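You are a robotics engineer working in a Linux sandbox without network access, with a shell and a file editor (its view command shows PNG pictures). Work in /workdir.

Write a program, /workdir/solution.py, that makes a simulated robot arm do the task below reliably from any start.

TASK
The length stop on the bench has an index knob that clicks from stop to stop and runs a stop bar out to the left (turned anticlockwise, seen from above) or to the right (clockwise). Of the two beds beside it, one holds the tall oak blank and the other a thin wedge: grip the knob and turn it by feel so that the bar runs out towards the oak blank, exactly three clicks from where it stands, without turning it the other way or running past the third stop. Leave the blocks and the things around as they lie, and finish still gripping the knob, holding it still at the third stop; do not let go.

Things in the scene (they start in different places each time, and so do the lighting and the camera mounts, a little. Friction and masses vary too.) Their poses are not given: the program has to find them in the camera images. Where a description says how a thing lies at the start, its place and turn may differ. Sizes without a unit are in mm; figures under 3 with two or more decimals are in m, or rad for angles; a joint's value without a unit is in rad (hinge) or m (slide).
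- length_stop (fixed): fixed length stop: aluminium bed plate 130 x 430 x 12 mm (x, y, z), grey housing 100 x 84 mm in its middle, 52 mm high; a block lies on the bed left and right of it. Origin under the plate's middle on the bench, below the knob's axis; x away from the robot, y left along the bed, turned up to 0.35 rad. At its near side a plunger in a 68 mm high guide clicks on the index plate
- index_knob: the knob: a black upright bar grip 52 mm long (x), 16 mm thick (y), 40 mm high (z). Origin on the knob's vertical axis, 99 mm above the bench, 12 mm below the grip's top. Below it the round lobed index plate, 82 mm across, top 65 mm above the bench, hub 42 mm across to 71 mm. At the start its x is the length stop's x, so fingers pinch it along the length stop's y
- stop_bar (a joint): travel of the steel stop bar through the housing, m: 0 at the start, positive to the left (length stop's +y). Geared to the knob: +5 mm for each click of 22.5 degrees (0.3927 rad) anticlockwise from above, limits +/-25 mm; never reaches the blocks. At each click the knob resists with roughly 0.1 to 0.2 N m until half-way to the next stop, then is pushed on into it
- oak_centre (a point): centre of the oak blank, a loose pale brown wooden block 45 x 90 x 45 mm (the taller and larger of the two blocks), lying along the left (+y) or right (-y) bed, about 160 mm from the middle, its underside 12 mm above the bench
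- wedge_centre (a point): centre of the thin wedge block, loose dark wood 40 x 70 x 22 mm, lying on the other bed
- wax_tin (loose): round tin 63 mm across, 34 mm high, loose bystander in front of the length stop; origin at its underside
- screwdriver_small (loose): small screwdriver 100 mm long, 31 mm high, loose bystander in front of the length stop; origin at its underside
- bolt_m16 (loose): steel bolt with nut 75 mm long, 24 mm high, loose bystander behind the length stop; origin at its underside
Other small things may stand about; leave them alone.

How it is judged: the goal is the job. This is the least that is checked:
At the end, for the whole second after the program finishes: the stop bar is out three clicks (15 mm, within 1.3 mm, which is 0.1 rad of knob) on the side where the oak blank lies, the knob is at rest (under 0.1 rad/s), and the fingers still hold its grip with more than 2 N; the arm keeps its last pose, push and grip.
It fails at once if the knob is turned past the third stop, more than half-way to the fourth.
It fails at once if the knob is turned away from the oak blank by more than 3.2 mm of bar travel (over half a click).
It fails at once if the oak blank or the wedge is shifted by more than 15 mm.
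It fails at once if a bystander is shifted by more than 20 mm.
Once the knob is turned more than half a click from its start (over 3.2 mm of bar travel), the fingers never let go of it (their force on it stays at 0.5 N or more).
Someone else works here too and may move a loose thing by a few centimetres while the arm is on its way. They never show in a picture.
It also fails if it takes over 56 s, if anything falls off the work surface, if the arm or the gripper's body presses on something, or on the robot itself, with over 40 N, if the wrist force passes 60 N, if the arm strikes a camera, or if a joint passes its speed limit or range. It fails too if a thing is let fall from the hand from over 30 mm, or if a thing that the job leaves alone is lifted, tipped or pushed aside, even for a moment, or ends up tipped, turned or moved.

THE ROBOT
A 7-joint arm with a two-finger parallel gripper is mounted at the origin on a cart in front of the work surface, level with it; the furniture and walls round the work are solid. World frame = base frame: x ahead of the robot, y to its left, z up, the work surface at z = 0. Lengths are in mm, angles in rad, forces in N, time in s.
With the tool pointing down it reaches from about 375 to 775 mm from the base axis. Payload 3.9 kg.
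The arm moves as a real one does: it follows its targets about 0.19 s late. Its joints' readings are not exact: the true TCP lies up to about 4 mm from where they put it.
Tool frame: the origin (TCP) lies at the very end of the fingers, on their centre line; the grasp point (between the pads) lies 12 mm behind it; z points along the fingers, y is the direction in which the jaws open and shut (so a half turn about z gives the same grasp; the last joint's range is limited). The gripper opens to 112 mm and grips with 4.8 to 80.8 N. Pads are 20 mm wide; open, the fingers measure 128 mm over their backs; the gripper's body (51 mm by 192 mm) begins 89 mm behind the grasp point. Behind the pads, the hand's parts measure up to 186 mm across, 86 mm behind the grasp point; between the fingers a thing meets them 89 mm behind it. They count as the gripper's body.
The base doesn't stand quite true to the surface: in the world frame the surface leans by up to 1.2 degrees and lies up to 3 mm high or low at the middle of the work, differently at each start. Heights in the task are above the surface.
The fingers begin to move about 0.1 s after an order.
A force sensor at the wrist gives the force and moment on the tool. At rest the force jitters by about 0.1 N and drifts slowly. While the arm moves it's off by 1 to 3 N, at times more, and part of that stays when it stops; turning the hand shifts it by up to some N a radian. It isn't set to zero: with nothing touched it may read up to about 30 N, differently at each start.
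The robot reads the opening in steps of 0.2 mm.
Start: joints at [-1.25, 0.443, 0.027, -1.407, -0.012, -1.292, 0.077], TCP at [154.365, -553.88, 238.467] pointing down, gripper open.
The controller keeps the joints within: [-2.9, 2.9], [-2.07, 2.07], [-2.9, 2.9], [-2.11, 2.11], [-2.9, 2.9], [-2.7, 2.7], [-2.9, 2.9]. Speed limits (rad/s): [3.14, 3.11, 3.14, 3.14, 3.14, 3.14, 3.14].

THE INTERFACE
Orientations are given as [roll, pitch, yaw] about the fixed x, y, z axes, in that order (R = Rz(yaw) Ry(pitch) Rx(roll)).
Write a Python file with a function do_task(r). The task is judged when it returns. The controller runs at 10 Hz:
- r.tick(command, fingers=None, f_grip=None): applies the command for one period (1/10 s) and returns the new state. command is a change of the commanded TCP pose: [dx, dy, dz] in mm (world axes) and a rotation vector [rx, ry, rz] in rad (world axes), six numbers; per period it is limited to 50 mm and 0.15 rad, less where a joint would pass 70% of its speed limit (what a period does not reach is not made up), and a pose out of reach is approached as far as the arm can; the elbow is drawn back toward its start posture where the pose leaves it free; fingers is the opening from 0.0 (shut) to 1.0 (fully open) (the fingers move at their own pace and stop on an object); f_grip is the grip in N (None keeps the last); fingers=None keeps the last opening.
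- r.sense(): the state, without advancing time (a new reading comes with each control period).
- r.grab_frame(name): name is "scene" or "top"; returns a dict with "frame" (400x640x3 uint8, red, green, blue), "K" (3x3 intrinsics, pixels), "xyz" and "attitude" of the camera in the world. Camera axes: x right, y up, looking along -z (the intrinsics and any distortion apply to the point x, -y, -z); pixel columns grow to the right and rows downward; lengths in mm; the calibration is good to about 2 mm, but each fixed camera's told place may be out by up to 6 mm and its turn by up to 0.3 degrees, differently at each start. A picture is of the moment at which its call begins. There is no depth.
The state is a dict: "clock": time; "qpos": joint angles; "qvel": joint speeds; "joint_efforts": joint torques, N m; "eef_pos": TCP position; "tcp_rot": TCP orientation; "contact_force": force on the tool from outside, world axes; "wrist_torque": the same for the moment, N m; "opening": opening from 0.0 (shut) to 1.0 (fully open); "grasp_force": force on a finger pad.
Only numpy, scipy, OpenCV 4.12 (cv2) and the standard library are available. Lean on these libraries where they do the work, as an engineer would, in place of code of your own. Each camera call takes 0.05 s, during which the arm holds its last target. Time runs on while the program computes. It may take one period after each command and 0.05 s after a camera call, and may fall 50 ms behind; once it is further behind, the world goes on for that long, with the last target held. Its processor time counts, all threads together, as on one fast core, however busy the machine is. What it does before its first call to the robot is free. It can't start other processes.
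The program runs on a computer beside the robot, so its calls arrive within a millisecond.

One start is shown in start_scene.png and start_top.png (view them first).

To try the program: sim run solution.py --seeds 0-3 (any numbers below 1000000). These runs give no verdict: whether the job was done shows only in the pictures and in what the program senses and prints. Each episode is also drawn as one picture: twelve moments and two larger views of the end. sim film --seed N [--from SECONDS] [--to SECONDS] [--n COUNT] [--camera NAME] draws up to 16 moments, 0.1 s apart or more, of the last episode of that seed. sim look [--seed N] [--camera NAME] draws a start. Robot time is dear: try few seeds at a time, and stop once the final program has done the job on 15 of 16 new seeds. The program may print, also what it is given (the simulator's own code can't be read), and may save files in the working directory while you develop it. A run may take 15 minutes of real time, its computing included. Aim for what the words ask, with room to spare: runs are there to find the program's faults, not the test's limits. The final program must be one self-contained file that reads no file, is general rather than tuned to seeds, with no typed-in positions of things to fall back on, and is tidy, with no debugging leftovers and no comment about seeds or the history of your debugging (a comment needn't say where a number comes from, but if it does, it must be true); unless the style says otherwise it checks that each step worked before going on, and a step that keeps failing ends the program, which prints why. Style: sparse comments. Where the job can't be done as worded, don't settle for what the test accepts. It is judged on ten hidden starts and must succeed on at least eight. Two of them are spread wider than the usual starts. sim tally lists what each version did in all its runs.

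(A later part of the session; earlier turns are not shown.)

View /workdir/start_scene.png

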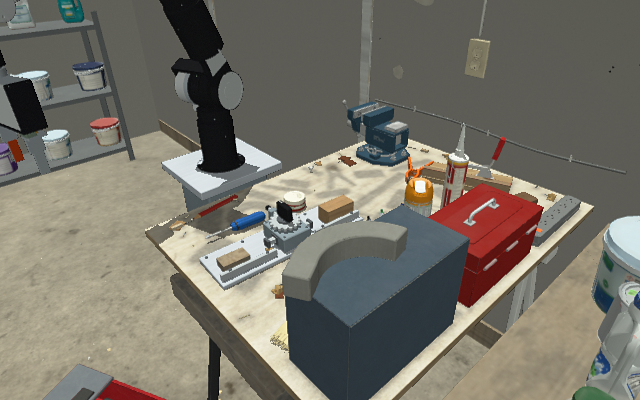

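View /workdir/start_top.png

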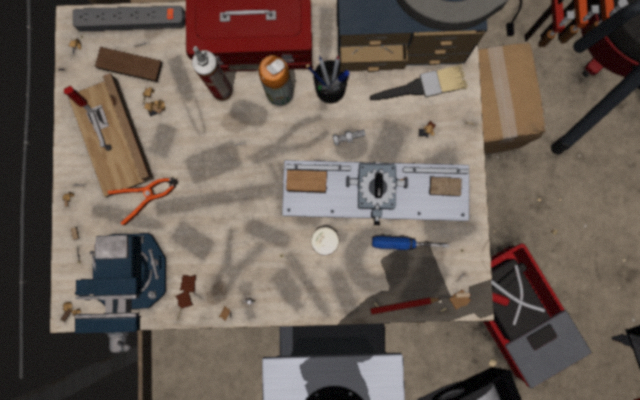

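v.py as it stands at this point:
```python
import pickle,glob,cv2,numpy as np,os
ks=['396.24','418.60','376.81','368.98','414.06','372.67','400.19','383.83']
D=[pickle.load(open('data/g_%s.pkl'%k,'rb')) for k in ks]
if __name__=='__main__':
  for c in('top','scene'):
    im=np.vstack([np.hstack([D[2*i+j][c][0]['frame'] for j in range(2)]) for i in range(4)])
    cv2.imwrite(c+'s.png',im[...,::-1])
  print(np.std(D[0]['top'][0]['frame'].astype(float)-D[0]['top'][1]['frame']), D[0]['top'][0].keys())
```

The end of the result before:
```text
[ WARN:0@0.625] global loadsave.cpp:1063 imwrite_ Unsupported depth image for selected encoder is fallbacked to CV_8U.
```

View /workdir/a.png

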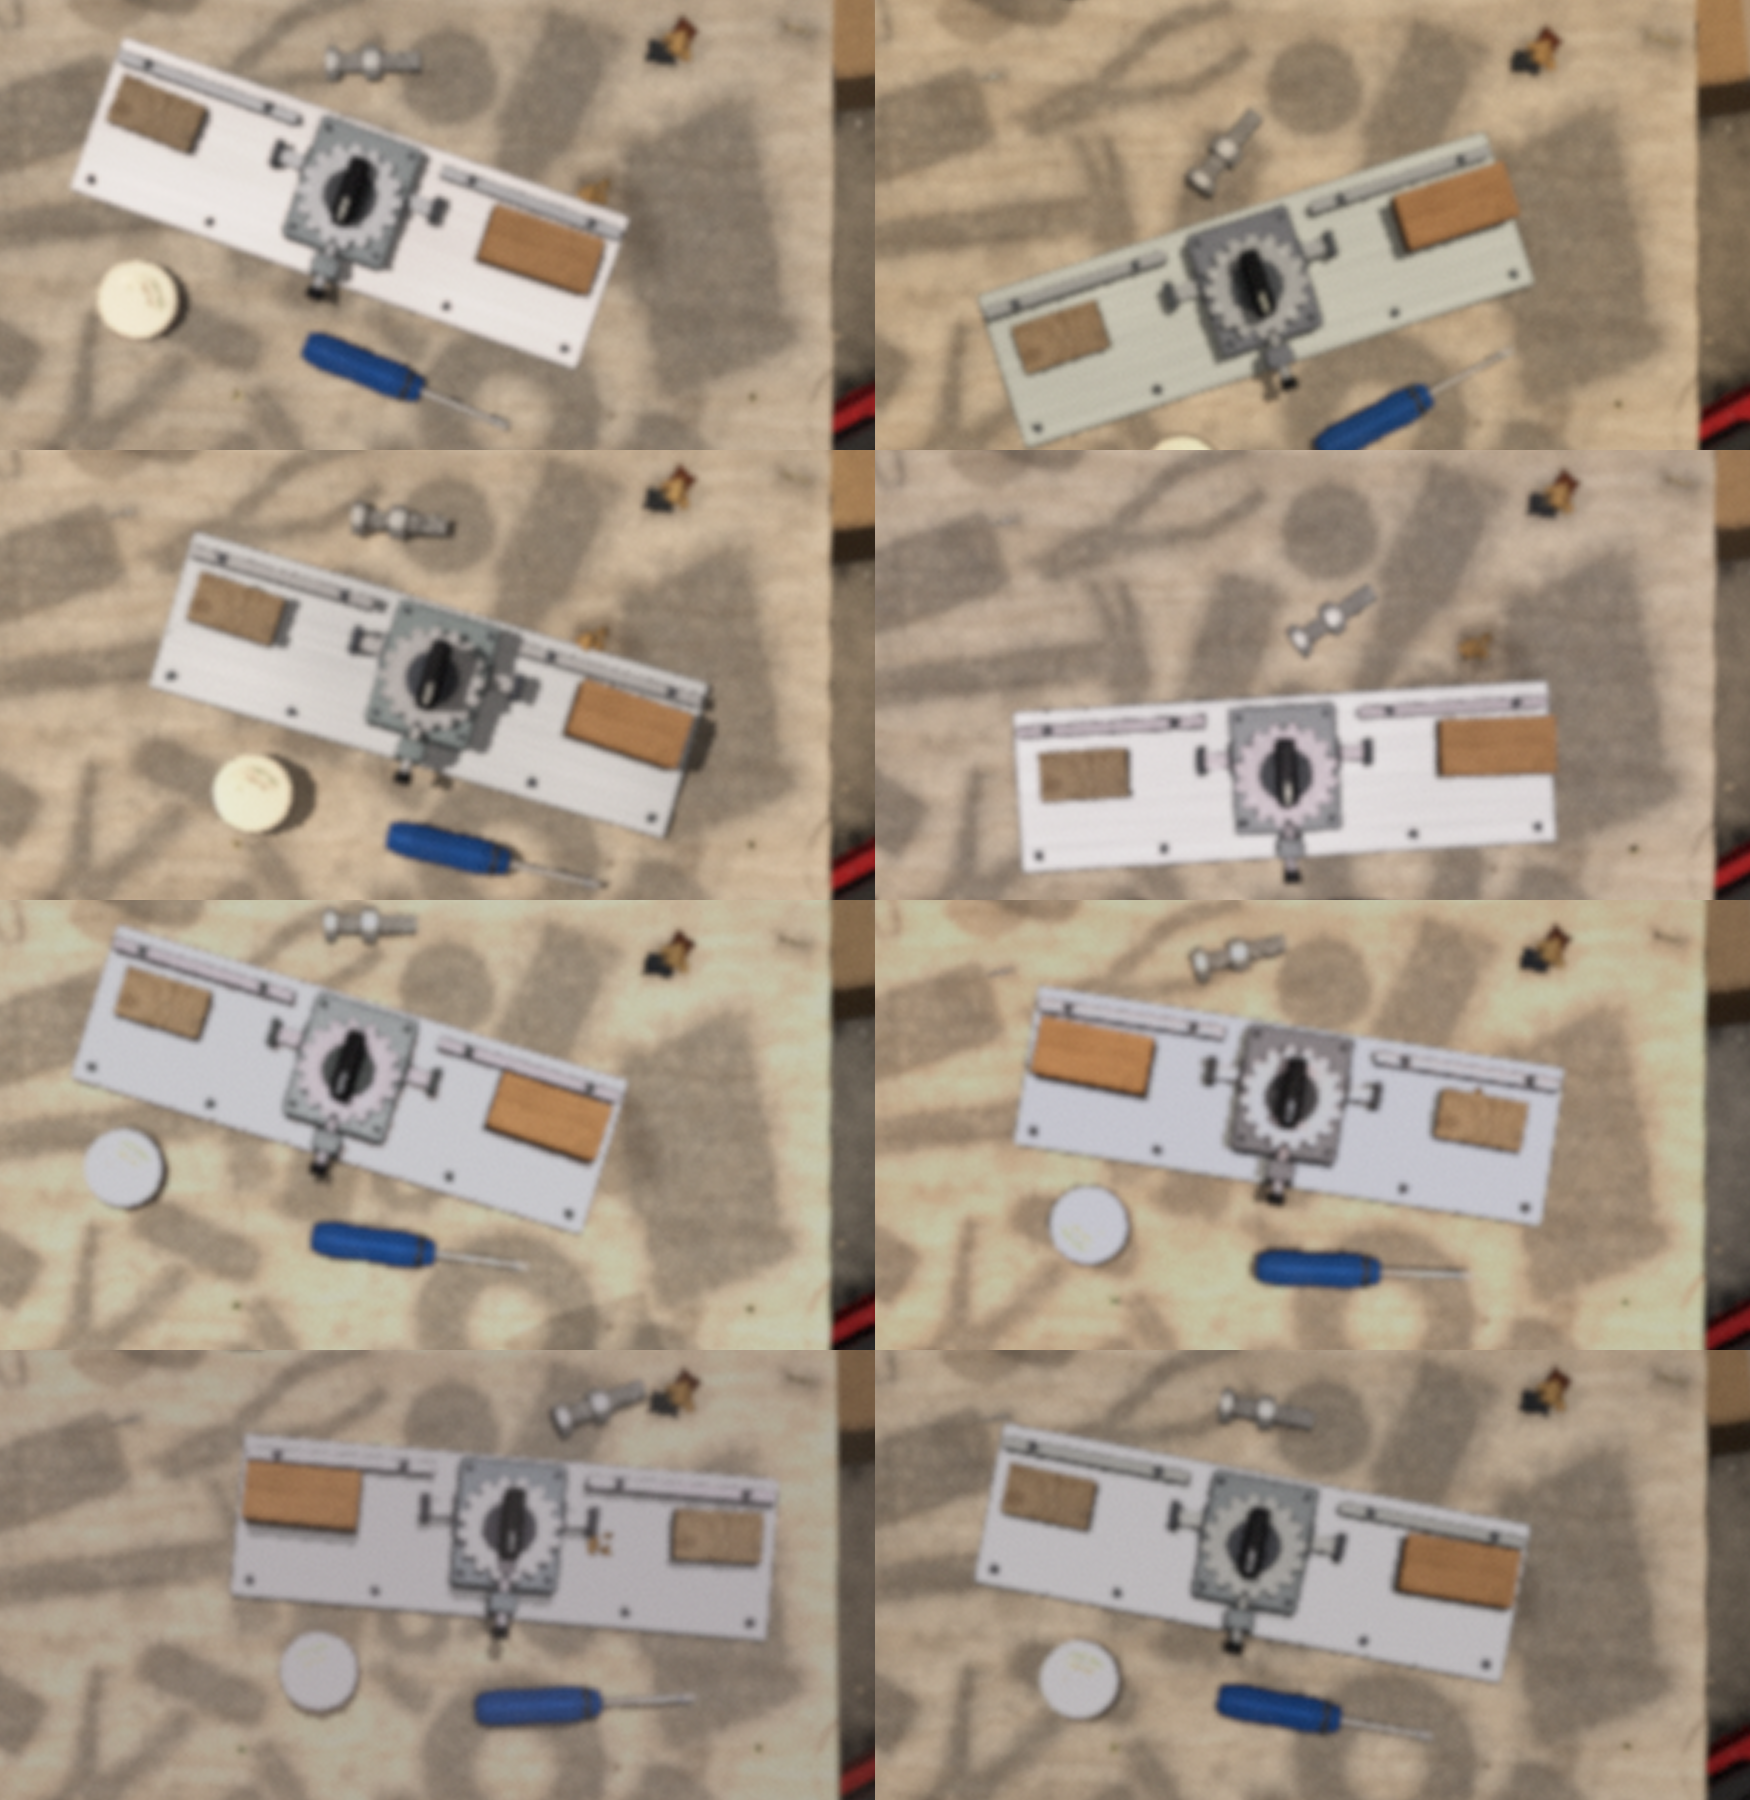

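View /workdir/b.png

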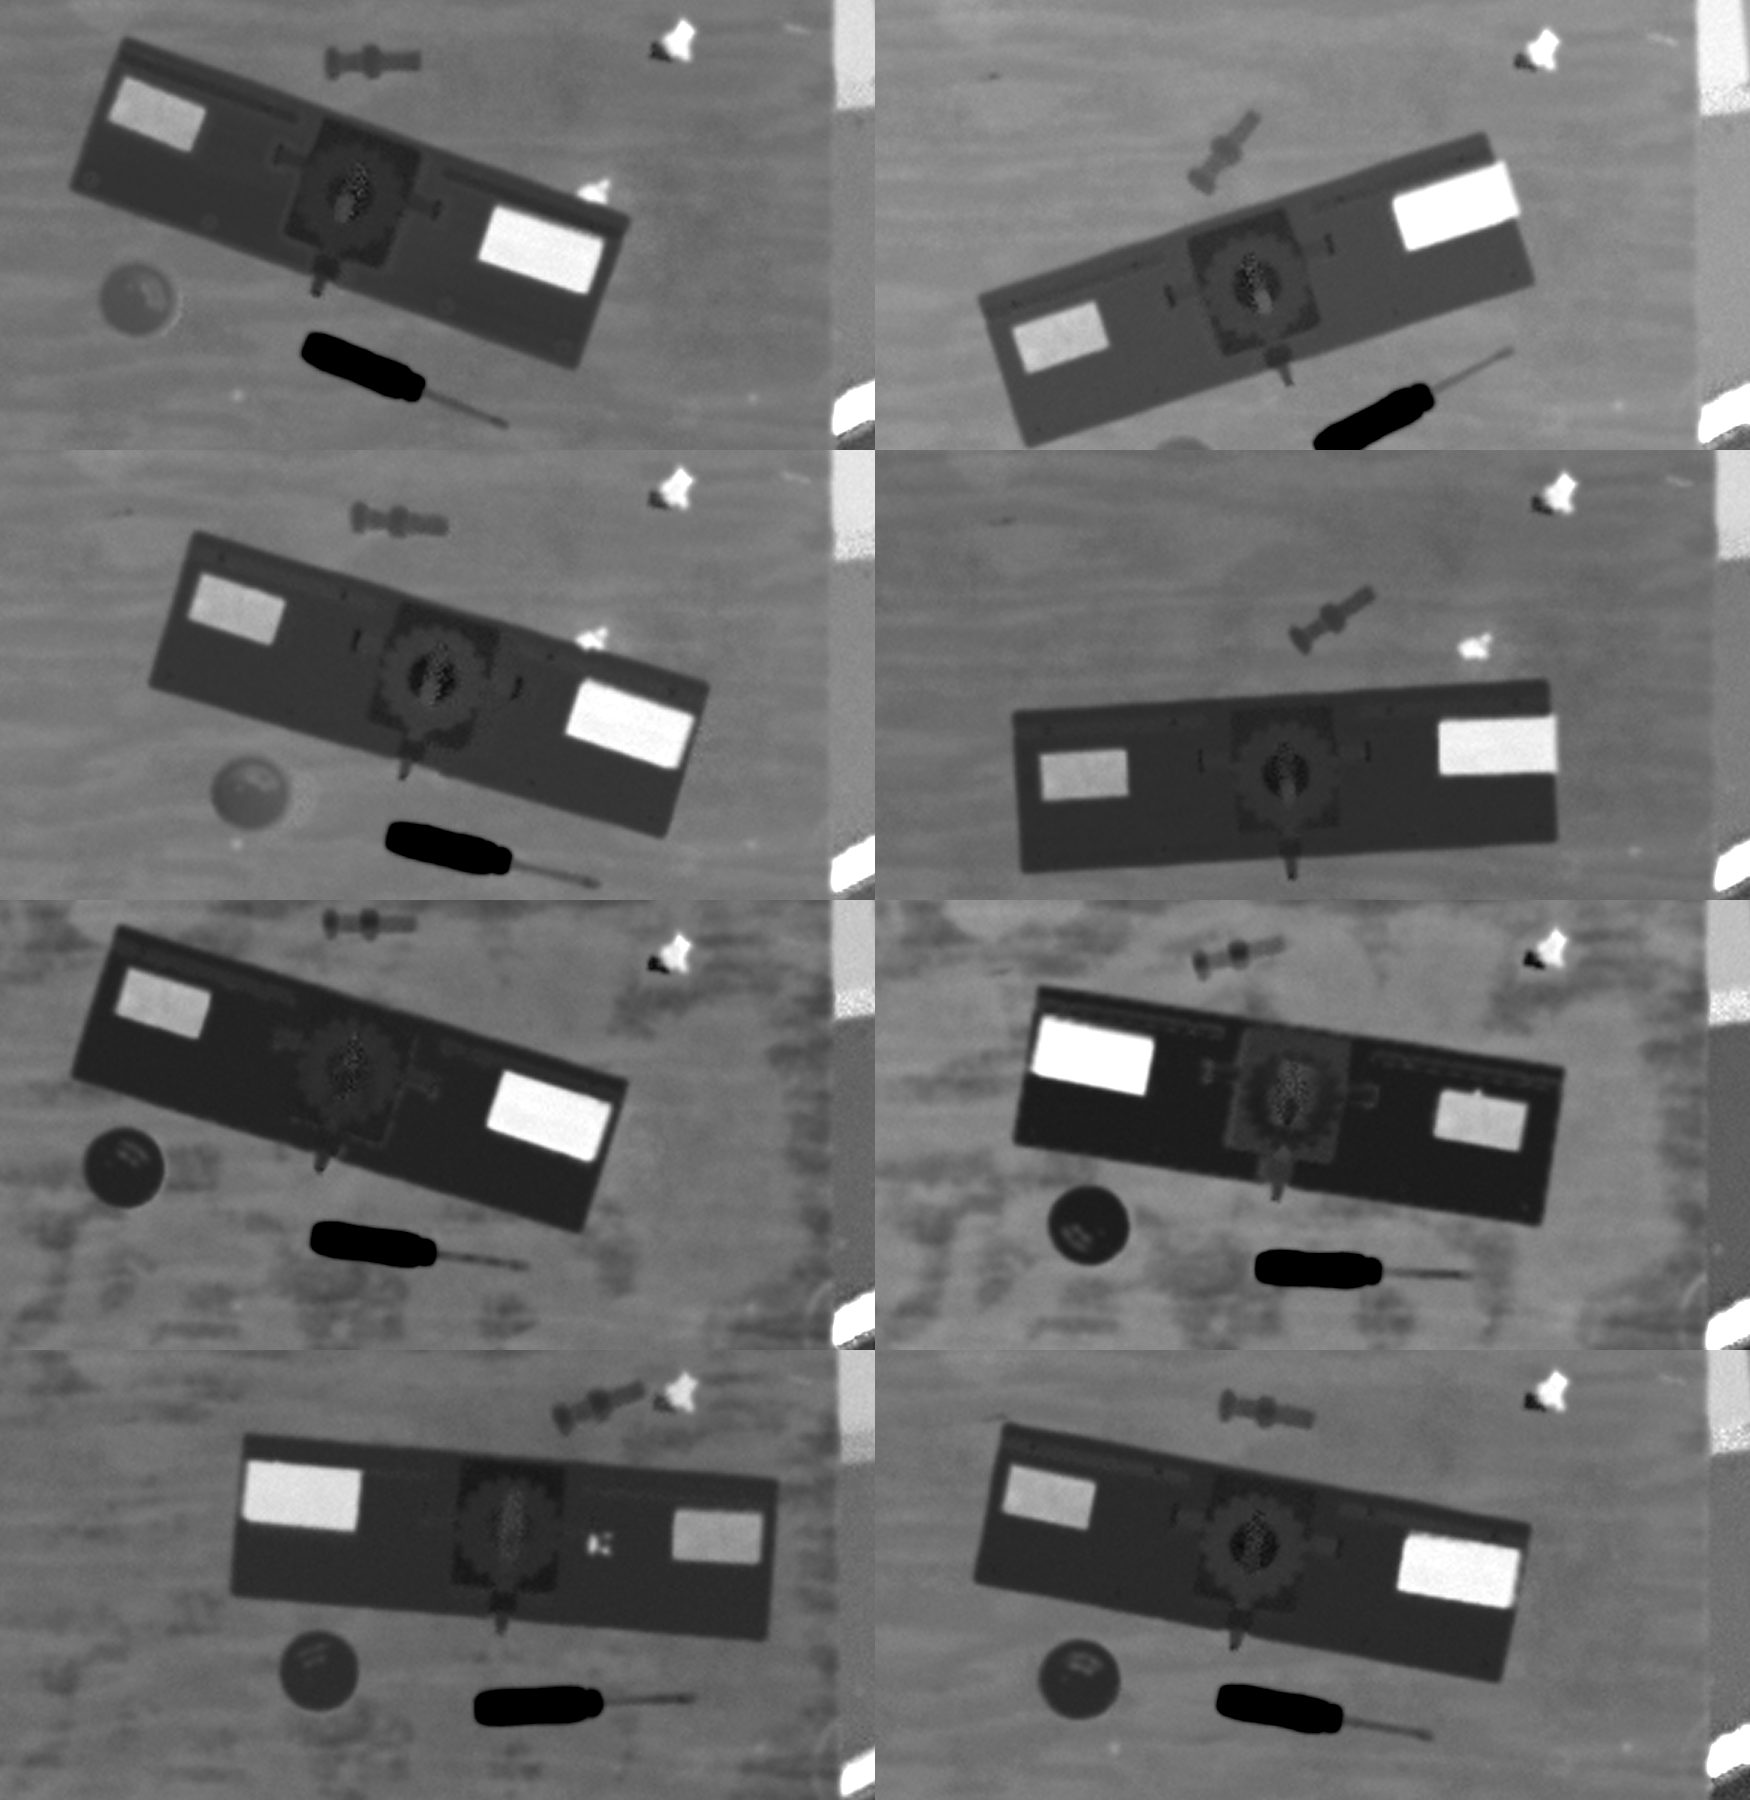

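```bash
cd /workdir; cat > vision_part.py <<'E'
"""Turn the length stop's index knob three clicks towards the oak blank and keep hold of it."""
import cv2
import numpy as np
from scipy.ndimage import gaussian_filter1d
from scipy.optimize import least_squares
from scipy.spatial.transform import Rotation

PLATE_HALF = np.array([65.0, 215.0])
PLATE_TOP = 12.0
GRIP_TOP = 111.0
GRIP_THICKNESS = 16.0
CLICK = np.pi / 8
CLICKS = 3
FULL_OPENING = 112.0


class StepFailed(Exception):
    pass


def rot2(angle):
    c, s = np.cos(angle), np.sin(angle)
    return np.array([[c, -s], [s, c]])


def grid(xs, ys):
    return np.stack(np.meshgrid(xs, ys, indexing="ij"), axis=-1)


class TopView:
    """A few top camera frames, averaged and sampled at world positions."""

    def __init__(self, r):
        shots = [r.grab_frame("top") for _ in range(3)]
        rgb = np.mean([s["frame"] for s in shots], axis=0, dtype=np.float32) + 5
        self.grey = rgb.mean(axis=2)
        # Red over blue tells wood from metal, in light or shadow.
        self.warmth = np.log(rgb[..., 0] / rgb[..., 2])
        self.K, self.xyz = np.asarray(shots[0]["K"]), np.asarray(shots[0]["xyz"])
        self.R = Rotation.from_euler("xyz", shots[0]["attitude"]).as_matrix()

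    def sample(self, image, xy, z):
        points = np.concatenate([xy, np.full(xy.shape[:2] + (1,), z)], axis=-1)
        p = ((points - self.xyz) @ self.R * [1, -1, -1]) @ self.K.T
        uv = (p[..., :2] / p[..., 2:]).astype(np.float32)
        return cv2.remap(image, uv, None, cv2.INTER_LINEAR, borderMode=cv2.BORDER_REPLICATE)


def search_plate(view):
    """Rough pose of the best plate-sized cool rectangle within the arm's reach."""
    step, half = 5.0, 52
    world = grid(np.arange(60, 1040, step), np.arange(-760, 760, step))
    warmth = view.sample(view.warmth, world, PLATE_TOP)
    warmth = np.clip(warmth, *np.percentile(warmth, [8, 65]))
    span = np.arange(-half, half + 1) * step
    matches = []
    for yaw in np.arange(-0.6, 0.61, 0.05):
        local = np.abs(grid(span, span) @ rot2(yaw))
        outside = (local - PLATE_HALF).max(axis=-1)
        beds = (local[..., 0] < 35) & (local[..., 1] > 110)
        metal, rim = (outside < 0) & ~beds, (outside > 0) & (outside < 25)
        template = (rim / rim.sum() - metal / metal.sum()).astype(np.float32)
        _, score, _, (col, row) = cv2.minMaxLoc(cv2.matchTemplate(warmth, template, cv2.TM_CCORR))
        matches.append((score, world[row + half, col + half], yaw))
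    return max(matches, key=lambda m: m[0])[1:]


def fit_plate(view, centre, yaw):
    """Fit the plate's outline to its edges; also gives the share of edge points that agree."""
    feet, normals = [], []
    for side in (-1, 1):
        for y in np.arange(-200, 201, 8):
            feet.append([side * PLATE_HALF[0], y])
            normals.append([side, 0])
        for x in np.arange(-56, 57, 4):
            feet.append([x, side * PLATE_HALF[1]])
            normals.append([0, side])
    feet, normals = np.array(feet), np.array(normals)
    offsets = np.arange(-14, 14.1, 0.5)
    lines = centre + (feet[:, None] + offsets[:, None] * normals[:, None]) @ rot2(yaw).T
    slope = gaussian_filter1d(view.sample(view.warmth, lines, PLATE_TOP), 3, order=1)
    edges = lines[np.arange(len(lines)), slope.argmax(axis=1)]

    def misfit(p):
        return (((edges - p[:2]) @ rot2(p[2]) - feet) * normals).sum(axis=1) - p[3]

    fit = least_squares(misfit, [*centre, yaw, 0], loss="cauchy", x_scale=[1, 1, 0.01, 1])
    return fit.x[:2], fit.x[2], np.mean(np.abs(fit.fun) < 2)


def knob_is_seen(view, centre, yaw):
    def brightness(xs, ys, z):
        return np.median(view.sample(view.grey, centre + grid(xs, ys) @ rot2(yaw).T, z))

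    grip = brightness(np.arange(-20, 21, 2), np.arange(-4, 5, 2), GRIP_TOP)
    plate = brightness(np.arange(-60, -39, 4), np.arange(-200, 201, 8), PLATE_TOP)
    return grip < 0.65 * plate


def block_area(view, centre, yaw, side):
    """Area in mm^2 of the largest patch of wood on one bed."""
    bed = grid(np.arange(-62, 63), side * np.arange(60, 213))
    warmth = view.sample(view.warmth, centre + bed @ rot2(yaw).T, PLATE_TOP)
    metal, wood = np.percentile(warmth, [30, 95])
    if wood - metal < 0.1:
        return 0
    mask = (warmth > (metal + wood) / 2).astype(np.uint8)
    mask = cv2.morphologyEx(mask, cv2.MORPH_OPEN, np.ones((13, 13), np.uint8))
    stats = cv2.connectedComponentsWithStats(mask)[2]
    return stats[1:, cv2.CC_STAT_AREA].max(initial=0), wood-metal
E
cat > t.py <<'E'
from v import D
from vision_part import *
import time
class R:
    def __init__(s,d): s.l=list(d['top'])
    def grab_frame(s,n): return s.l.pop()
for d in D:
    t=time.process_time()
    v=TopView(R(d)); c,y=search_plate(v); c1,y1,q=fit_plate(v,c,y)
    print(c,round(y,2),c1.round(1),round(y1,3),round(q,2),knob_is_seen(v,c1,y1),[block_area(v,c1,y1,s) for s in(1,-1)],time.process_time()-t)
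E
python3 t.py
```

```text
Traceback (most recent call last):
  File "/workdir/t.py", line 9, in <module>
    v=TopView(R(d)); c,y=search_plate(v); c1,y1,q=fit_plate(v,c,y)
                         ~~~~~~~~~~~~^^^
  File "/workdir/vision_part.py", line 63, in search_plate
    _, score, _, (col, row) = cv2.minMaxLoc(cv2.matchTemplate(warmth, template, cv2.TM_CCORR))
                                            ~~~~~~~~~~~~~~~~~^^^^^^^^^^^^^^^^^^^^^^^^^^^^^^^^
cv2.error: OpenCV(4.12.0) /io/opencv/modules/imgproc/src/templmatch.cpp:1168: error: (-215:Assertion failed) (depth == CV_8U || depth == CV_32F) && type == _templ.type() && _img.dims() <= 2 in function 'matchTemplate'
```

```bash
cd /workdir; sed -i 's/\[8, 65\]))$/[8, 65])).astype(np.float32)/' vision_part.py; python3 t.py
```

```text
[540.  25.] -0.35 [537.8  20.8] -0.343 0.99 True [(np.int32(2727), np.float64(0.3850186809897423)), (np.int32(4249), np.float64(0.6389289274811745))] 0.0740135500000001
[470.  -5.] 0.3 [468.7  -4.5] 0.314 0.93 True [(np.int32(2710), np.float64(0.40079207569360736)), (np.int32(4000), np.float64(0.6630760475993156))] 0.05583330900000005
[515. -40.] -0.3 [512.2 -43.2] -0.288 0.98 True [(np.int32(2741), np.float64(0.4055939257144928)), (np.int32(4376), np.float64(0.66886770054698))] 0.058402657999999885
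[440. -25.] 0.05 [439.2 -27.6] 0.06 0.92 True [(np.int32(2531), np.float64(0.3841739259660244)), (np.int32(3848), np.float64(0.6469416923820972))] 0.052527548999999896
[555.  20.] -0.3 [556.8  20.9] -0.297 0.99 True [(np.int32(2764), np.float64(0.4550495445728302)), (np.int32(4418), np.float64(0.722711355984211))] 0.05680008800000014
[535. -30.] -0.15 [535.7 -31. ] -0.155 0.99 True [(np.int32(4309), np.float64(0.79756665751338)), (np.int32(2716), np.float64(0.5314255997538566))] 0.055732379999999804
[ 550. -105.] -0.1 [ 550.2 -103.5] -0.085 0.98 True [(np.int32(4459), np.float64(0.5932871665805578)), (np.int32(2840), np.float64(0.35877086985856294))] 0.05744914899999998
[540.   0.] -0.2 [537.6  -1.6] -0.191 0.95 True [(np.int32(2712), np.float64(0.42371377628296614)), (np.int32(4386), np.float64(0.6976368250325322))] 0.05815624999999991
```

```bash
cd /workdir; sed -i 's/max(initial=0), wood-metal/max(initial=0)/' vision_part.py
cat > exp_part.py <<'E'

import pickle
def do_task(r):
    v=TopView(r); c,y=search_plate(v); c,y,q=fit_plate(v,c,y)
    side=1 if block_area(v,c,y,1)>block_area(v,c,y,-1) else -1
    print(c,y,side)
    s=r.sense(); P=s['eef_pos'].copy(); Rc=Rotation.from_euler('xyz',s['tcp_rot']); L=[]; z=[np.zeros(3),np.zeros(3)]
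    def tick(d=(0,0,0),w=(0,0,0),tag=None,**k):
        nonlocal P,Rc,s
        P=P+d; Rc=Rotation.from_rotvec(w)*Rc
        s=r.tick([*d,*w],**k); L.append((tag,P,Rc.as_euler('xyz'),s))
        F=s['contact_force']-z[0]
        if tag: print(tag,'%.1f'%s['clock'],(P-[*c,0]).round(1),(s['eef_pos']-[*c,0]).round(1),'%.3f %.3f'%(Rc.as_euler('xyz')[2]-y,s['tcp_rot'][2]-y),F.round(1),(s['wrist_torque']-z[1]).round(2),'%.1f %.1f'%(s['opening']*112,s['grasp_force']))
        return F
    def move(p,yaw,n,**k):
        d=np.array(p)-P; w=(Rotation.from_euler('xyz',[np.pi,0,yaw])*Rc.inv()).as_rotvec()
        for a in np.diff((1-np.cos(np.linspace(0,np.pi,n+1)))/2): tick(d*a,w*a,**k)
    np.set_printoptions(suppress=True)
    move([*c,220],y,35,fingers=.55); move([*c,130],y,12); move([*c,88],y,15)
    for i in range(8): tick(tag='w')
    z=[s['contact_force'],s['wrist_torque']]
    o=.55*112;F=np.zeros(3)
    def comp(F):
        return np.r_[np.clip(F[:2]*.04,-1,1),0]
    for i in range(36):
        o=max(0,o-2); F=tick(comp(F),fingers=o/112,f_grip=10,tag='c')
    for i in range(8): F=tick(comp(F),fingers=0,f_grip=40,tag='g')
    for i in range(60):
        F=tick(comp(F),[0,0,side*3*CLICK/60],tag='t')
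        if np.linalg.norm(F)>40: break
    for i in range(15): F=tick(tag='h')
    pickle.dump(L,open('exp.pkl','wb'))
E
cat vision_part.py exp_part.py > exp.py; sim run exp.py --seeds 0; ls pics
```

```text
seed 0: ran (20.35 s)
  peaks (forces smoothed over 0.04 s; joint_speed as a share of its limit): {'wrist_N': 32.93, 'joint_speed': 0.17}
  printed:
    [537.84860535  20.83796246] -0.3429445685799401 -1
    w 6.5 [-0. -0. 88.] [-0.  -0.3 89.4] 0.000 0.000 [  1.2   6.2 -11.3] [0.12 0.02 0.02] 61.6 0.0
    w 6.5 [-0. -0. 88.] [-0.2 -0.4 88.8] 0.000 -0.000 [  1.    5.9 -11.2] [0.12 0.02 0.03] 61.6 0.0
    w 6.7 [-0. -0. 88.] [-0.7 -0.4 88.4] 0.000 -0.000 [  1.2   6.1 -11.3] [0.13 0.03 0.03] 61.6 0.0
    w 6.8 [-0. -0. 88.] [-1.1 -0.5 88.1] 0.000 0.000 [  1.2   6.3 -11. ] [0.13 0.03 0.02] 61.6 0.0
    w 6.8 [-0. -0. 88.] [-1.6 -0.5 87.8] 0.000 0.000 [  1.3   6.2 -11.1] [0.14 0.02 0.03] 61.6 0.0
    w 7.0 [-0. -0. 88.] [-2.1 -0.5 87.6] 0.000 0.000 [  0.9   6.3 -11. ] [0.13 0.02 0.03] 61.6 0.0
    w 7.0 [-0. -0. 88.] [-1.6 -0.5 87.7] 0.000 0.000 [  1.1   5.9 -11.1] [0.13 0.03 0.03] 61.6 0.0
    w 7.2 [-0. -0. 88.] [-0.8 -0.4 88.1] 0.000 0.000 [  1.    6.3 -11. ] [0.13 0.02 0.03] 61.6 0.0
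    c 7.2 [-0. -0. 88.] [-0.4 -0.4 88.4] 0.000 -0.000 [ 0.  -0.  -0.5] [-0.    0.01  0.  ] 61.6 0.0
    c 7.3 [ 0. -0. 88.] [-0.2 -0.3 88.5] 0.000 -0.000 [ 0.3 -0.  -0.1] [-0.01  0.01  0.01] 59.9 0.0
    c 7.5 [ 0. -0. 88.] [-0.  -0.3 88.5] 0.000 -0.000 [ 0.3 -0.3 -0.3] [-0.    0.01 -0.  ] 58.0 0.0
    c 7.5 [ 0. -0. 88.] [ 0.1 -0.3 88.6] 0.000 0.000 [ 0.3 -0.2 -0.2] [-0. -0. -0.] 55.9 0.0
    c 7.7 [ 0. -0. 88.] [ 0.2 -0.3 88.6] 0.000 -0.000 [ 0.3 -0.3 -0.3] [-0.02 -0.   -0.  ] 54.0 0.0
    c 7.8 [ 0. -0. 88.] [ 0.3 -0.3 88.6] 0.000 -0.000 [ 0.2 -0.1 -0.5] [-0.01 -0.    0.  ] 51.9 0.0
    c 7.8 [ 0.1 -0.  88. ] [ 0.3 -0.3 88.6] 0.000 -0.000 [ 0.3 -0.2 -0.4] [-0.   -0.01  0.  ] 50.0 0.0
    c 8.0 [ 0.1 -0.  88. ] [ 0.4 -0.3 88.6] 0.000 -0.000 [ 0.4 -0.  -0.4] [-0.01  0.    0.01] 47.8 0.0
    c 8.1 [ 0.1 -0.  88. ] [ 0.4 -0.3 88.6] 0.000 0.000 [ 0.4  0.1 -0.5] [-0.01 -0.   -0.  ] 45.9 0.0
    c 8.2 [ 0.1 -0.  88. ] [ 0.5 -0.3 88.6] 0.000 -0.000 [ 0.4  0.  -0.3] [-0. -0.  0.] 43.8 0.0
    c 8.2 [ 0.1 -0.  88. ] [ 0.5 -0.3 88.6] 0.000 -0.000 [ 0.4 -0.2 -0.1] [ 0.  0. -0.] 41.9 0.0
    c 8.3 [ 0.1 -0.  88. ] [ 0.6 -0.3 88.6] 0.000 0.000 [ 0.2 -0.3 -0. ] [ 0.    0.   -0.01] 40.0 0.0
    c 8.4 [ 0.1 -0.1 88. ] [ 0.6 -0.3 88.6] 0.000 0.000 [ 0.3 -0.  -0.1] [-0.01  0.   -0.  ] 37.9 0.0
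    c 8.6 [ 0.2 -0.1 88. ] [ 0.7 -0.3 88.6] 0.000 0.000 [ 0.2 -0.1 -0.3] [-0.    0.01  0.  ] 36.0 0.0
    c 8.7 [ 0.2 -0.1 88. ] [ 0.7 -0.3 88.6] 0.000 -0.000 [ 0.4 -0.4 -0.4] [-0.01  0.   -0.  ] 33.9 0.0
    c 8.8 [ 0.2 -0.1 88. ] [ 0.5 -0.4 88.6] 0.000 -0.000 [ 0.4 -0.1 -0.3] [ 0.  0. -0.] 32.0 0.0
    c 8.8 [ 0.2 -0.1 88. ] [ 0.3 -0.4 88.6] 0.000 -0.000 [ 0.3 -0.1 -0.4] [-0.  0. -0.] 29.8 0.0
    c 8.9 [ 0.2 -0.1 88. ] [ 0.3 -0.4 88.6] 0.000 -0.000 [ 0.1 -0.1 -0.3] [-0.01  0.   -0.  ] 27.9 0.0
    c 9.1 [ 0.2 -0.1 88. ] [ 0.3 -0.4 88.6] 0.000 -0.000 [ 0.2 -0.3 -0.4] [-0.01  0.    0.  ] 25.8 0.0
    c 9.2 [ 0.2 -0.1 88. ] [ 0.3 -0.4 88.6] 0.000 -0.000 [ 0.3 -0.3 -0.3] [-0.01  0.01 -0.01] 23.9 0.0
    c 9.2 [ 0.2 -0.1 88. ] [ 0.3 -0.5 88.6] 0.000 -0.000 [ 0.2 -0.2 -0.2] [-0.01  0.    0.  ] 22.0 0.0
    c 9.3 [ 0.2 -0.1 88. ] [ 0.3 -0.4 88.6] 0.000 -0.000 [ 0.3 -0.3 -0.3] [-0.01 -0.    0.01] 19.9 0.0
    c 9.4 [ 0.3 -0.1 88. ] [ 0.3 -0.5 88.6] 0.000 -0.000 [ 0.3 -0.2 -0.4] [-0.01 -0.   -0.  ] 18.0 0.0
    c 9.6 [ 0.3 -0.1 88. ] [ 0.3 -0.3 88.6] 0.000 0.000 [ 0.2 -0.3 -0.5] [ 0.03 -0.03  0.1 ] 16.1 9.9
    c 9.7 [ 0.3 -0.2 88. ] [ 0.3 -0.3 88.6] 0.000 0.000 [ 0.1 -0.1 -0.1] [ 0.15 -0.01  0.1 ] 16.1 9.9
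    c 9.8 [ 0.3 -0.2 88. ] [ 0.4 -0.3 88.6] 0.000 0.000 [-0.3  0.1  0.1] [0.2  0.04 0.11] 16.1 10.0
    c 9.8 [ 0.3 -0.2 88. ] [ 0.3 -0.3 88.6] 0.000 0.000 [-0.2  0.4  0.4] [0.23 0.09 0.1 ] 16.1 10.0
    c 9.9 [ 0.3 -0.1 88. ] [ 0.3 -0.3 88.6] 0.000 0.000 [ 0.2  0.5 -0.2] [ 0.26 -0.04  0.1 ] 16.1 10.0
    c 10.1 [ 0.3 -0.1 88. ] [ 0.3 -0.3 88.6] 0.000 0.000 [ 0.2  0.5 -0.4] [ 0.28 -0.06  0.09] 16.1 10.0
    c 10.2 [ 0.3 -0.1 88. ] [ 0.4 -0.3 88.6] 0.000 0.000 [ 0.3  0.6 -0.3] [ 0.3  -0.05  0.1 ] 16.1 10.0
    c 10.2 [ 0.3 -0.1 88. ] [ 0.4 -0.3 88.6] 0.000 0.000 [ 0.1  0.7 -0.1] [ 0.32 -0.05  0.1 ] 16.1 10.0
    c 10.3 [ 0.3 -0.  88. ] [ 0.3 -0.3 88.6] 0.000 0.000 [ 0.3  0.7 -0.3] [ 0.34 -0.06  0.1 ] 16.1 10.0
    c 10.4 [ 0.3 -0.  88. ] [ 0.3 -0.3 88.6] 0.000 0.000 [ 0.3  0.8 -0.4] [ 0.34 -0.06  0.1 ] 16.1 10.0
    c 10.6 [ 0.3  0.  88. ] [ 0.3 -0.3 88.6] 0.000 0.000 [ 0.4  0.9 -0.3] [ 0.34 -0.06  0.11] 16.1 10.0
    c 10.7 [ 0.3  0.  88. ] [ 0.3 -0.3 88.6] 0.000 0.000 [ 0.3  0.8 -0.2] [ 0.34 -0.06  0.11] 16.1 10.0
    c 10.8 [ 0.3  0.1 88. ] [ 0.3 -0.3 88.6] 0.000 -0.000 [ 0.   0.8 -0.3] [ 0.33 -0.05  0.1 ] 16.1 10.0
    g 10.8 [ 0.3  0.1 88. ] [ 0.3 -0.3 88.6] 0.000 -0.000 [-0.2  0.4 -0.2] [ 0.37 -0.04  0.15] 15.9 39.8
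    g 10.9 [ 0.3  0.1 88. ] [ 0.3 -0.3 88.6] 0.000 -0.000 [-0.4  0.4  0.1] [0.36 0.01 0.15] 15.9 39.8
    g 11.1 [ 0.3  0.1 88. ] [ 0.3 -0.4 88.6] 0.000 -0.000 [-0.5  0.2  0.1] [0.33 0.02 0.15] 15.9 39.8
    g 11.2 [ 0.3  0.2 88. ] [ 0.3 -0.4 88.6] 0.000 -0.000 [-0.5  0.1 -0.1] [0.3  0.04 0.16] 15.9 39.8
    g 11.2 [ 0.3  0.2 88. ] [ 0.3 -0.4 88.6] 0.000 -0.000 [-0.5 -0.2 -0. ] [0.26 0.04 0.15] 15.9 39.8
    g 11.3 [ 0.3  0.2 88. ] [ 0.3 -0.3 88.6] 0.000 -0.000 [-0.5 -0.2 -0.1] [0.22 0.02 0.15] 15.9 39.8
    g 11.4 [ 0.2  0.1 88. ] [ 0.3 -0.3 88.6] 0.000 -0.000 [-0.4 -0.3 -0.3] [ 0.2  -0.    0.15] 15.9 39.8
    g 11.6 [ 0.2  0.1 88. ] [ 0.3 -0.3 88.6] 0.000 -0.000 [ 0.  -0.3 -0.4] [ 0.17 -0.05  0.16] 15.9 39.8
    t 11.7 [ 0.2  0.1 88. ] [ 0.3 -0.3 88.6] -0.020 -0.000 [-0.  -0.6 -0.5] [ 0.12 -0.08  0.16] 15.9 39.8
    t 11.8 [ 0.2  0.1 88. ] [ 0.3 -0.3 88.6] -0.039 -0.008 [ 0.8 -1.3 -1.2] [ 0.11 -0.2   0.17] 15.9 39.8
    t 11.8 [ 0.3  0.  88. ] [ 0.3 -0.4 88.6] -0.059 -0.024 [ 0.4 -1.1 -1.1] [ 0.09 -0.18  0.15] 15.9 39.8
    t 11.9 [ 0.3 -0.  88. ] [ 0.3 -0.4 88.6] -0.079 -0.042 [ 1.2 -1.2 -1.5] [ 0.06 -0.18  0.14] 15.9 39.8
    t 12.1 [ 0.3 -0.1 88. ] [ 0.2 -0.5 88.6] -0.098 -0.061 [ 0.3 -1.1 -1.7] [ 0.02 -0.15  0.12] 15.9 39.8
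    t 12.2 [ 0.3 -0.1 88. ] [ 0.2 -0.6 88.6] -0.118 -0.081 [ 0.7 -1.4 -1.2] [-0.03 -0.13  0.11] 15.9 39.8
    t 12.2 [ 0.4 -0.2 88. ] [ 0.2 -0.6 88.6] -0.137 -0.101 [ 0.1 -0.9 -0.9] [-0.04 -0.08  0.1 ] 15.9 39.8
    t 12.3 [ 0.4 -0.2 88. ] [ 0.2 -0.6 88.6] -0.157 -0.121 [-0.  -1.1 -0.8] [-0.06 -0.03  0.1 ] 15.9 39.8
    t 12.4 [ 0.4 -0.2 88. ] [ 0.1 -0.7 88.6] -0.177 -0.140 [-0.8 -1.4 -0.4] [-0.09  0.03  0.08] 15.9 39.8
    t 12.6 [ 0.3 -0.3 88. ] [ 0.1 -0.7 88.6] -0.196 -0.160 [-0.5 -1.3 -0.1] [-0.12  0.08  0.06] 15.9 39.8
    t 12.7 [ 0.3 -0.3 88. ] [ 0.1 -0.8 88.6] -0.216 -0.180 [-0.7 -1.6 -0.1] [-0.15  0.14  0.05] 15.9 39.8
    t 12.8 [ 0.3 -0.4 88. ] [ 0.  -0.8 88.6] -0.236 -0.199 [-1.4 -1.9  0.2] [-0.17  0.2   0.04] 15.9 39.8
    t 12.8 [ 0.2 -0.5 88. ] [ 0.  -0.9 88.6] -0.255 -0.219 [-1.4 -1.9  0.2] [-0.19  0.25  0.03] 15.9 39.8
    t 12.9 [ 0.2 -0.6 88. ] [-0.  -0.9 88.6] -0.275 -0.239 [-1.5 -2.4  0.3] [-0.22  0.31  0.01] 15.9 39.8
    t 13.1 [ 0.1 -0.7 88. ] [-0.1 -1.  88.6] -0.295 -0.258 [-1.4 -2.3  0.3] [-0.22  0.35 -0.02] 15.9 39.7
    t 13.2 [ 0.1 -0.7 88. ] [-0.1 -1.  88.6] -0.314 -0.278 [-1.3 -2.2  0.3] [-0.22  0.41 -0.02] 15.9 39.7
    t 13.2 [-0.  -0.8 88. ] [-0.1 -1.1 88.6] -0.334 -0.297 [-1.9 -2.   0.3] [-0.21  0.44 -0.04] 15.9 39.7
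    t 13.3 [-0.1 -0.9 88. ] [-0.2 -1.1 88.6] -0.353 -0.317 [-1.9 -2.   0.6] [-0.2   0.5  -0.04] 15.9 39.7
    t 13.4 [-0.2 -1.  88. ] [-0.2 -1.1 88.5] -0.373 -0.337 [-2.5 -1.2  0.9] [-0.17  0.53 -0.06] 15.9 39.7
    t 13.6 [-0.3 -1.  88. ] [-0.2 -1.2 88.6] -0.393 -0.356 [-2.2 -1.2  0.3] [-0.14  0.55 -0.07] 15.9 39.7
    t 13.7 [-0.3 -1.1 88. ] [-0.3 -1.2 88.6] -0.412 -0.376 [-2.1 -1.7 -0.1] [-0.15  0.54 -0.09] 15.9 39.7
    t 13.8 [-0.4 -1.2 88. ] [-0.3 -1.3 88.6] -0.432 -0.394 [-1.6 -1.4  0.2] [-0.17  0.59  0.19] 15.9 39.7
    t 13.8 [-0.5 -1.2 88. ] [-0.3 -1.3 88.6] -0.452 -0.414 [-1.6 -1.5  0.1] [-0.18  0.56  0.18] 15.9 39.7
    t 13.9 [-0.6 -1.3 88. ] [-0.4 -1.4 88.6] -0.471 -0.434 [-2.2 -1.3  0.1] [-0.14  0.59  0.16] 15.9 39.7
    t 14.1 [-0.6 -1.3 88. ] [-0.4 -1.4 88.6] -0.491 -0.454 [-1.6 -0.8 -0.3] [-0.11  0.57  0.15] 15.9 39.7
    t 14.2 [-0.7 -1.4 88. ] [-0.5 -1.5 88.6] -0.511 -0.474 [-1.3 -0.5 -0.5] [-0.09  0.56  0.13] 15.9 39.7
    t 14.2 [-0.8 -1.4 88. ] [-0.5 -1.5 88.6] -0.530 -0.494 [-1.1 -1.1 -0.5] [-0.06  0.56  0.13] 15.9 39.7
    t 14.3 [-0.8 -1.4 88. ] [-0.6 -1.6 88.6] -0.550 -0.513 [-1.1 -1.  -0.6] [-0.05  0.6   0.1 ] 15.9 39.7
    t 14.4 [-0.8 -1.5 88. ] [-0.6 -1.6 88.6] -0.569 -0.533 [-0.4 -1.  -1.5] [-0.05  0.43  0.09] 15.9 39.7
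    t 14.6 [-0.9 -1.5 88. ] [-0.7 -1.7 88.6] -0.589 -0.553 [-0.2 -0.9 -1.6] [-0.01  0.41  0.07] 15.9 39.7
    t 14.7 [-0.9 -1.5 88. ] [-0.7 -1.7 88.6] -0.609 -0.572 [-0.2 -0.9 -1.8] [0.03 0.4  0.07] 15.9 39.7
    t 14.8 [-0.9 -1.6 88. ] [-0.8 -1.7 88.6] -0.628 -0.592 [-0.1 -0.8 -1.9] [0.04 0.39 0.06] 15.9 39.7
    t 14.8 [-0.9 -1.6 88. ] [-0.8 -1.8 88.6] -0.648 -0.612 [-0.2 -0.6 -2. ] [0.08 0.41 0.04] 15.9 39.7
    t 14.9 [-0.9 -1.6 88. ] [-0.9 -1.8 88.6] -0.668 -0.631 [-0.2 -0.5 -2. ] [0.12 0.43 0.02] 15.9 39.7
    t 15.1 [-0.9 -1.6 88. ] [-1.  -1.8 88.6] -0.687 -0.651 [-0.4 -0.6 -1.4] [0.15 0.48 0.  ] 15.9 39.7
    t 15.2 [-0.9 -1.7 88. ] [-1.  -1.8 88.6] -0.707 -0.670 [-1.   0.  -1.7] [ 0.18  0.52 -0.  ] 15.9 39.7
    t 15.2 [-1.  -1.7 88. ] [-1.1 -1.9 88.6] -0.726 -0.690 [-0.4  0.1 -1.5] [ 0.21  0.56 -0.03] 15.9 39.7
    t 15.3 [-1.  -1.7 88. ] [-1.1 -1.9 88.6] -0.746 -0.710 [-0.5 -0.3 -1.7] [ 0.22  0.61 -0.03] 15.9 39.7
    t 15.4 [-1.  -1.7 88. ] [-1.2 -1.9 88.6] -0.766 -0.729 [-0.6  0.3 -1.3] [ 0.25  0.67 -0.04] 15.9 39.7
    t 15.6 [-1.  -1.7 88. ] [-1.2 -2.  88.6] -0.785 -0.749 [-1.2 -0.5 -1.6] [ 0.25  0.74 -0.05] 15.9 39.7
    t 15.7 [-1.1 -1.7 88. ] [-1.3 -2.  88.6] -0.805 -0.769 [-0.7 -0.4 -1.4] [ 0.27  0.8  -0.06] 15.9 39.7
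    t 15.8 [-1.1 -1.7 88. ] [-1.3 -2.1 88.6] -0.825 -0.787 [-0.8 -0.1 -1.1] [0.22 0.89 0.21] 15.9 39.7
    t 15.8 [-1.1 -1.7 88. ] [-1.4 -2.1 88.6] -0.844 -0.807 [-1.8 -0.1 -0.9] [0.2  0.98 0.2 ] 15.9 39.7
    t 15.9 [-1.2 -1.7 88. ] [-1.4 -2.1 88.6] -0.864 -0.827 [-2.   0.3 -0.8] [0.22 1.05 0.19] 15.9 39.7
    t 16.1 [-1.3 -1.7 88. ] [-1.5 -2.1 88.6] -0.884 -0.847 [-2.3 -0.5 -0.5] [0.21 1.12 0.16] 15.9 39.7
    t 16.1 [-1.4 -1.7 88. ] [-1.6 -2.1 88.6] -0.903 -0.867 [-2.2 -0.3 -0.9] [0.21 1.15 0.16] 15.9 39.7
    t 16.2 [-1.5 -1.7 88. ] [-1.6 -2.1 88.6] -0.923 -0.886 [-2.1 -0.7 -0.6] [0.18 1.15 0.14] 15.9 39.7
    t 16.4 [-1.5 -1.8 88. ] [-1.7 -2.2 88.6] -0.942 -0.906 [-2.4 -0.8 -0.8] [0.16 1.15 0.13] 15.9 39.7
    t 16.4 [-1.6 -1.8 88. ] [-1.7 -2.1 88.6] -0.962 -0.926 [-2.2 -0.8 -1.4] [0.17 1.1  0.12] 15.9 39.7
    t 16.6 [-1.7 -1.8 88. ] [-1.8 -2.2 88.6] -0.982 -0.945 [-1.7 -0.5 -1.8] [0.16 1.05 0.1 ] 15.9 39.7
    t 16.6 [-1.8 -1.8 88. ] [-1.9 -2.2 88.6] -1.001 -0.965 [-1.4 -0.7 -2.1] [0.16 1.01 0.09] 15.9 39.7
    t 16.8 [-1.9 -1.9 88. ] [-1.9 -2.2 88.6] -1.021 -0.985 [-1.3 -0.6 -2.4] [0.17 0.98 0.06] 15.9 39.7
    t 16.9 [-1.9 -1.9 88. ] [-2.  -2.2 88.6] -1.041 -1.004 [-0.8 -0.9 -2.3] [0.15 0.96 0.06] 15.9 39.7
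    t 16.9 [-1.9 -1.9 88. ] [-2.1 -2.3 88.6] -1.060 -1.024 [-0.8 -1.4 -2.8] [0.16 0.98 0.04] 15.9 39.7
    t 17.1 [-2. -2. 88.] [-2.1 -2.2 88.6] -1.080 -1.044 [-0.9 -1.2 -2.1] [0.2  1.02 0.03] 15.9 39.7
    t 17.1 [-2. -2. 88.] [-2.1 -2.3 88.6] -1.100 -1.063 [-1.7 -0.7 -2. ] [0.23 1.12 0.02] 15.9 39.7
    t 17.2 [-2.1 -2.1 88. ] [-2.3 -2.3 88.6] -1.119 -1.083 [-2.1 -0.7 -1.9] [ 0.29  1.23 -0.  ] 15.9 39.7
    t 17.4 [-2.2 -2.1 88. ] [-2.3 -2.3 88.6] -1.139 -1.103 [-2.  -0.8 -2.2] [ 0.32  1.29 -0.01] 15.9 39.7
    t 17.4 [-2.2 -2.1 88. ] [-2.4 -2.3 88.6] -1.158 -1.122 [-2.4 -0.8 -2.1] [ 0.36  1.33 -0.03] 15.9 39.7
    t 17.6 [-2.3 -2.2 88. ] [-2.4 -2.3 88.6] -1.178 -1.142 [-2.4 -0.3 -3.5] [ 0.34  1.33 -0.04] 15.9 39.7
    h 17.6 [-2.3 -2.2 88. ] [-2.5 -2.3 88.6] -1.178 -1.160 [-2.5 -0.4 -5.1] [ 0.35  1.36 -0.04] 15.9 39.8
    h 17.8 [-2.3 -2.2 88. ] [-2.5 -2.3 88.6] -1.178 -1.171 [-3.4 -0.9 -4. ] [0.22 1.55 0.17] 15.9 39.8
    h 17.9 [-2.3 -2.2 88. ] [-2.5 -2.3 88.6] -1.178 -1.177 [-3.7 -0.7 -3.8] [0.18 1.64 0.21] 15.9 39.8
    h 17.9 [-2.3 -2.2 88. ] [-2.5 -2.3 88.6] -1.178 -1.181 [-4.3 -3.6 -2.2] [-0.4   1.78  0.22] 15.9 39.8
    h 18.1 [-2.3 -2.2 88. ] [-2.5 -2.3 88.5] -1.178 -1.181 [-7.1 -4.3  4.5] [-0.47  2.41  0.21] 15.9 39.8
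    h 18.1 [-2.3 -2.2 88. ] [-2.5 -2.3 88.4] -1.178 -1.180 [-8.7 -3.4 14.9] [-0.29  2.72  0.2 ] 15.9 39.8
    h 18.2 [-2.3 -2.2 88. ] [-2.5 -2.3 88.4] -1.178 -1.180 [-10.6  -2.5  25.5] [-0.04  3.02  0.2 ] 15.9 39.8
    h 18.4 [-2.3 -2.2 88. ] [-2.5 -2.3 88.3] -1.178 -1.180 [-11.5  -2.4  27.9] [-0.04  3.25  0.19] 15.9 39.8
    h 18.4 [-2.3 -2.2 88. ] [-2.5 -2.3 88.4] -1.178 -1.180 [-12.9  -2.8  25.7] [-0.13  3.48  0.19] 15.9 39.8
    h 18.6 [-2.3 -2.2 88. ] [-2.5 -2.3 88.4] -1.178 -1.180 [-13.9  -3.   24. ] [-0.2   3.7   0.21] 15.9 39.8
    h 18.6 [-2.3 -2.2 88. ] [-2.5 -2.3 88.4] -1.178 -1.180 [-14.1  -2.8  24.6] [-0.17  3.72  0.21] 15.9 39.8
    h 18.8 [-2.3 -2.2 88. ] [-2.5 -2.3 88.4] -1.178 -1.180 [-13.2  -3.1  23.2] [-0.21  3.51  0.21] 15.9 39.8
    h 18.9 [-2.3 -2.2 88. ] [-2.6 -2.3 88.4] -1.178 -1.180 [-12.8  -3.2  23. ] [-0.22  3.41  0.21] 15.9 39.8
    h 18.9 [-2.3 -2.2 88. ] [-2.5 -2.3 88.4] -1.178 -1.181 [-12.4  -3.1  22.5] [-0.23  3.31  0.22] 15.9 39.8
    h 19.1 [-2.3 -2.2 88. ] [-2.5 -2.3 88.4] -1.178 -1.180 [-11.8  -3.3  22.3] [-0.25  3.21  0.2 ] 15.9 39.8
seed 0 drawn, picture: /workdir/pics/film_9_0.png
1 run
film_9_0.png
```

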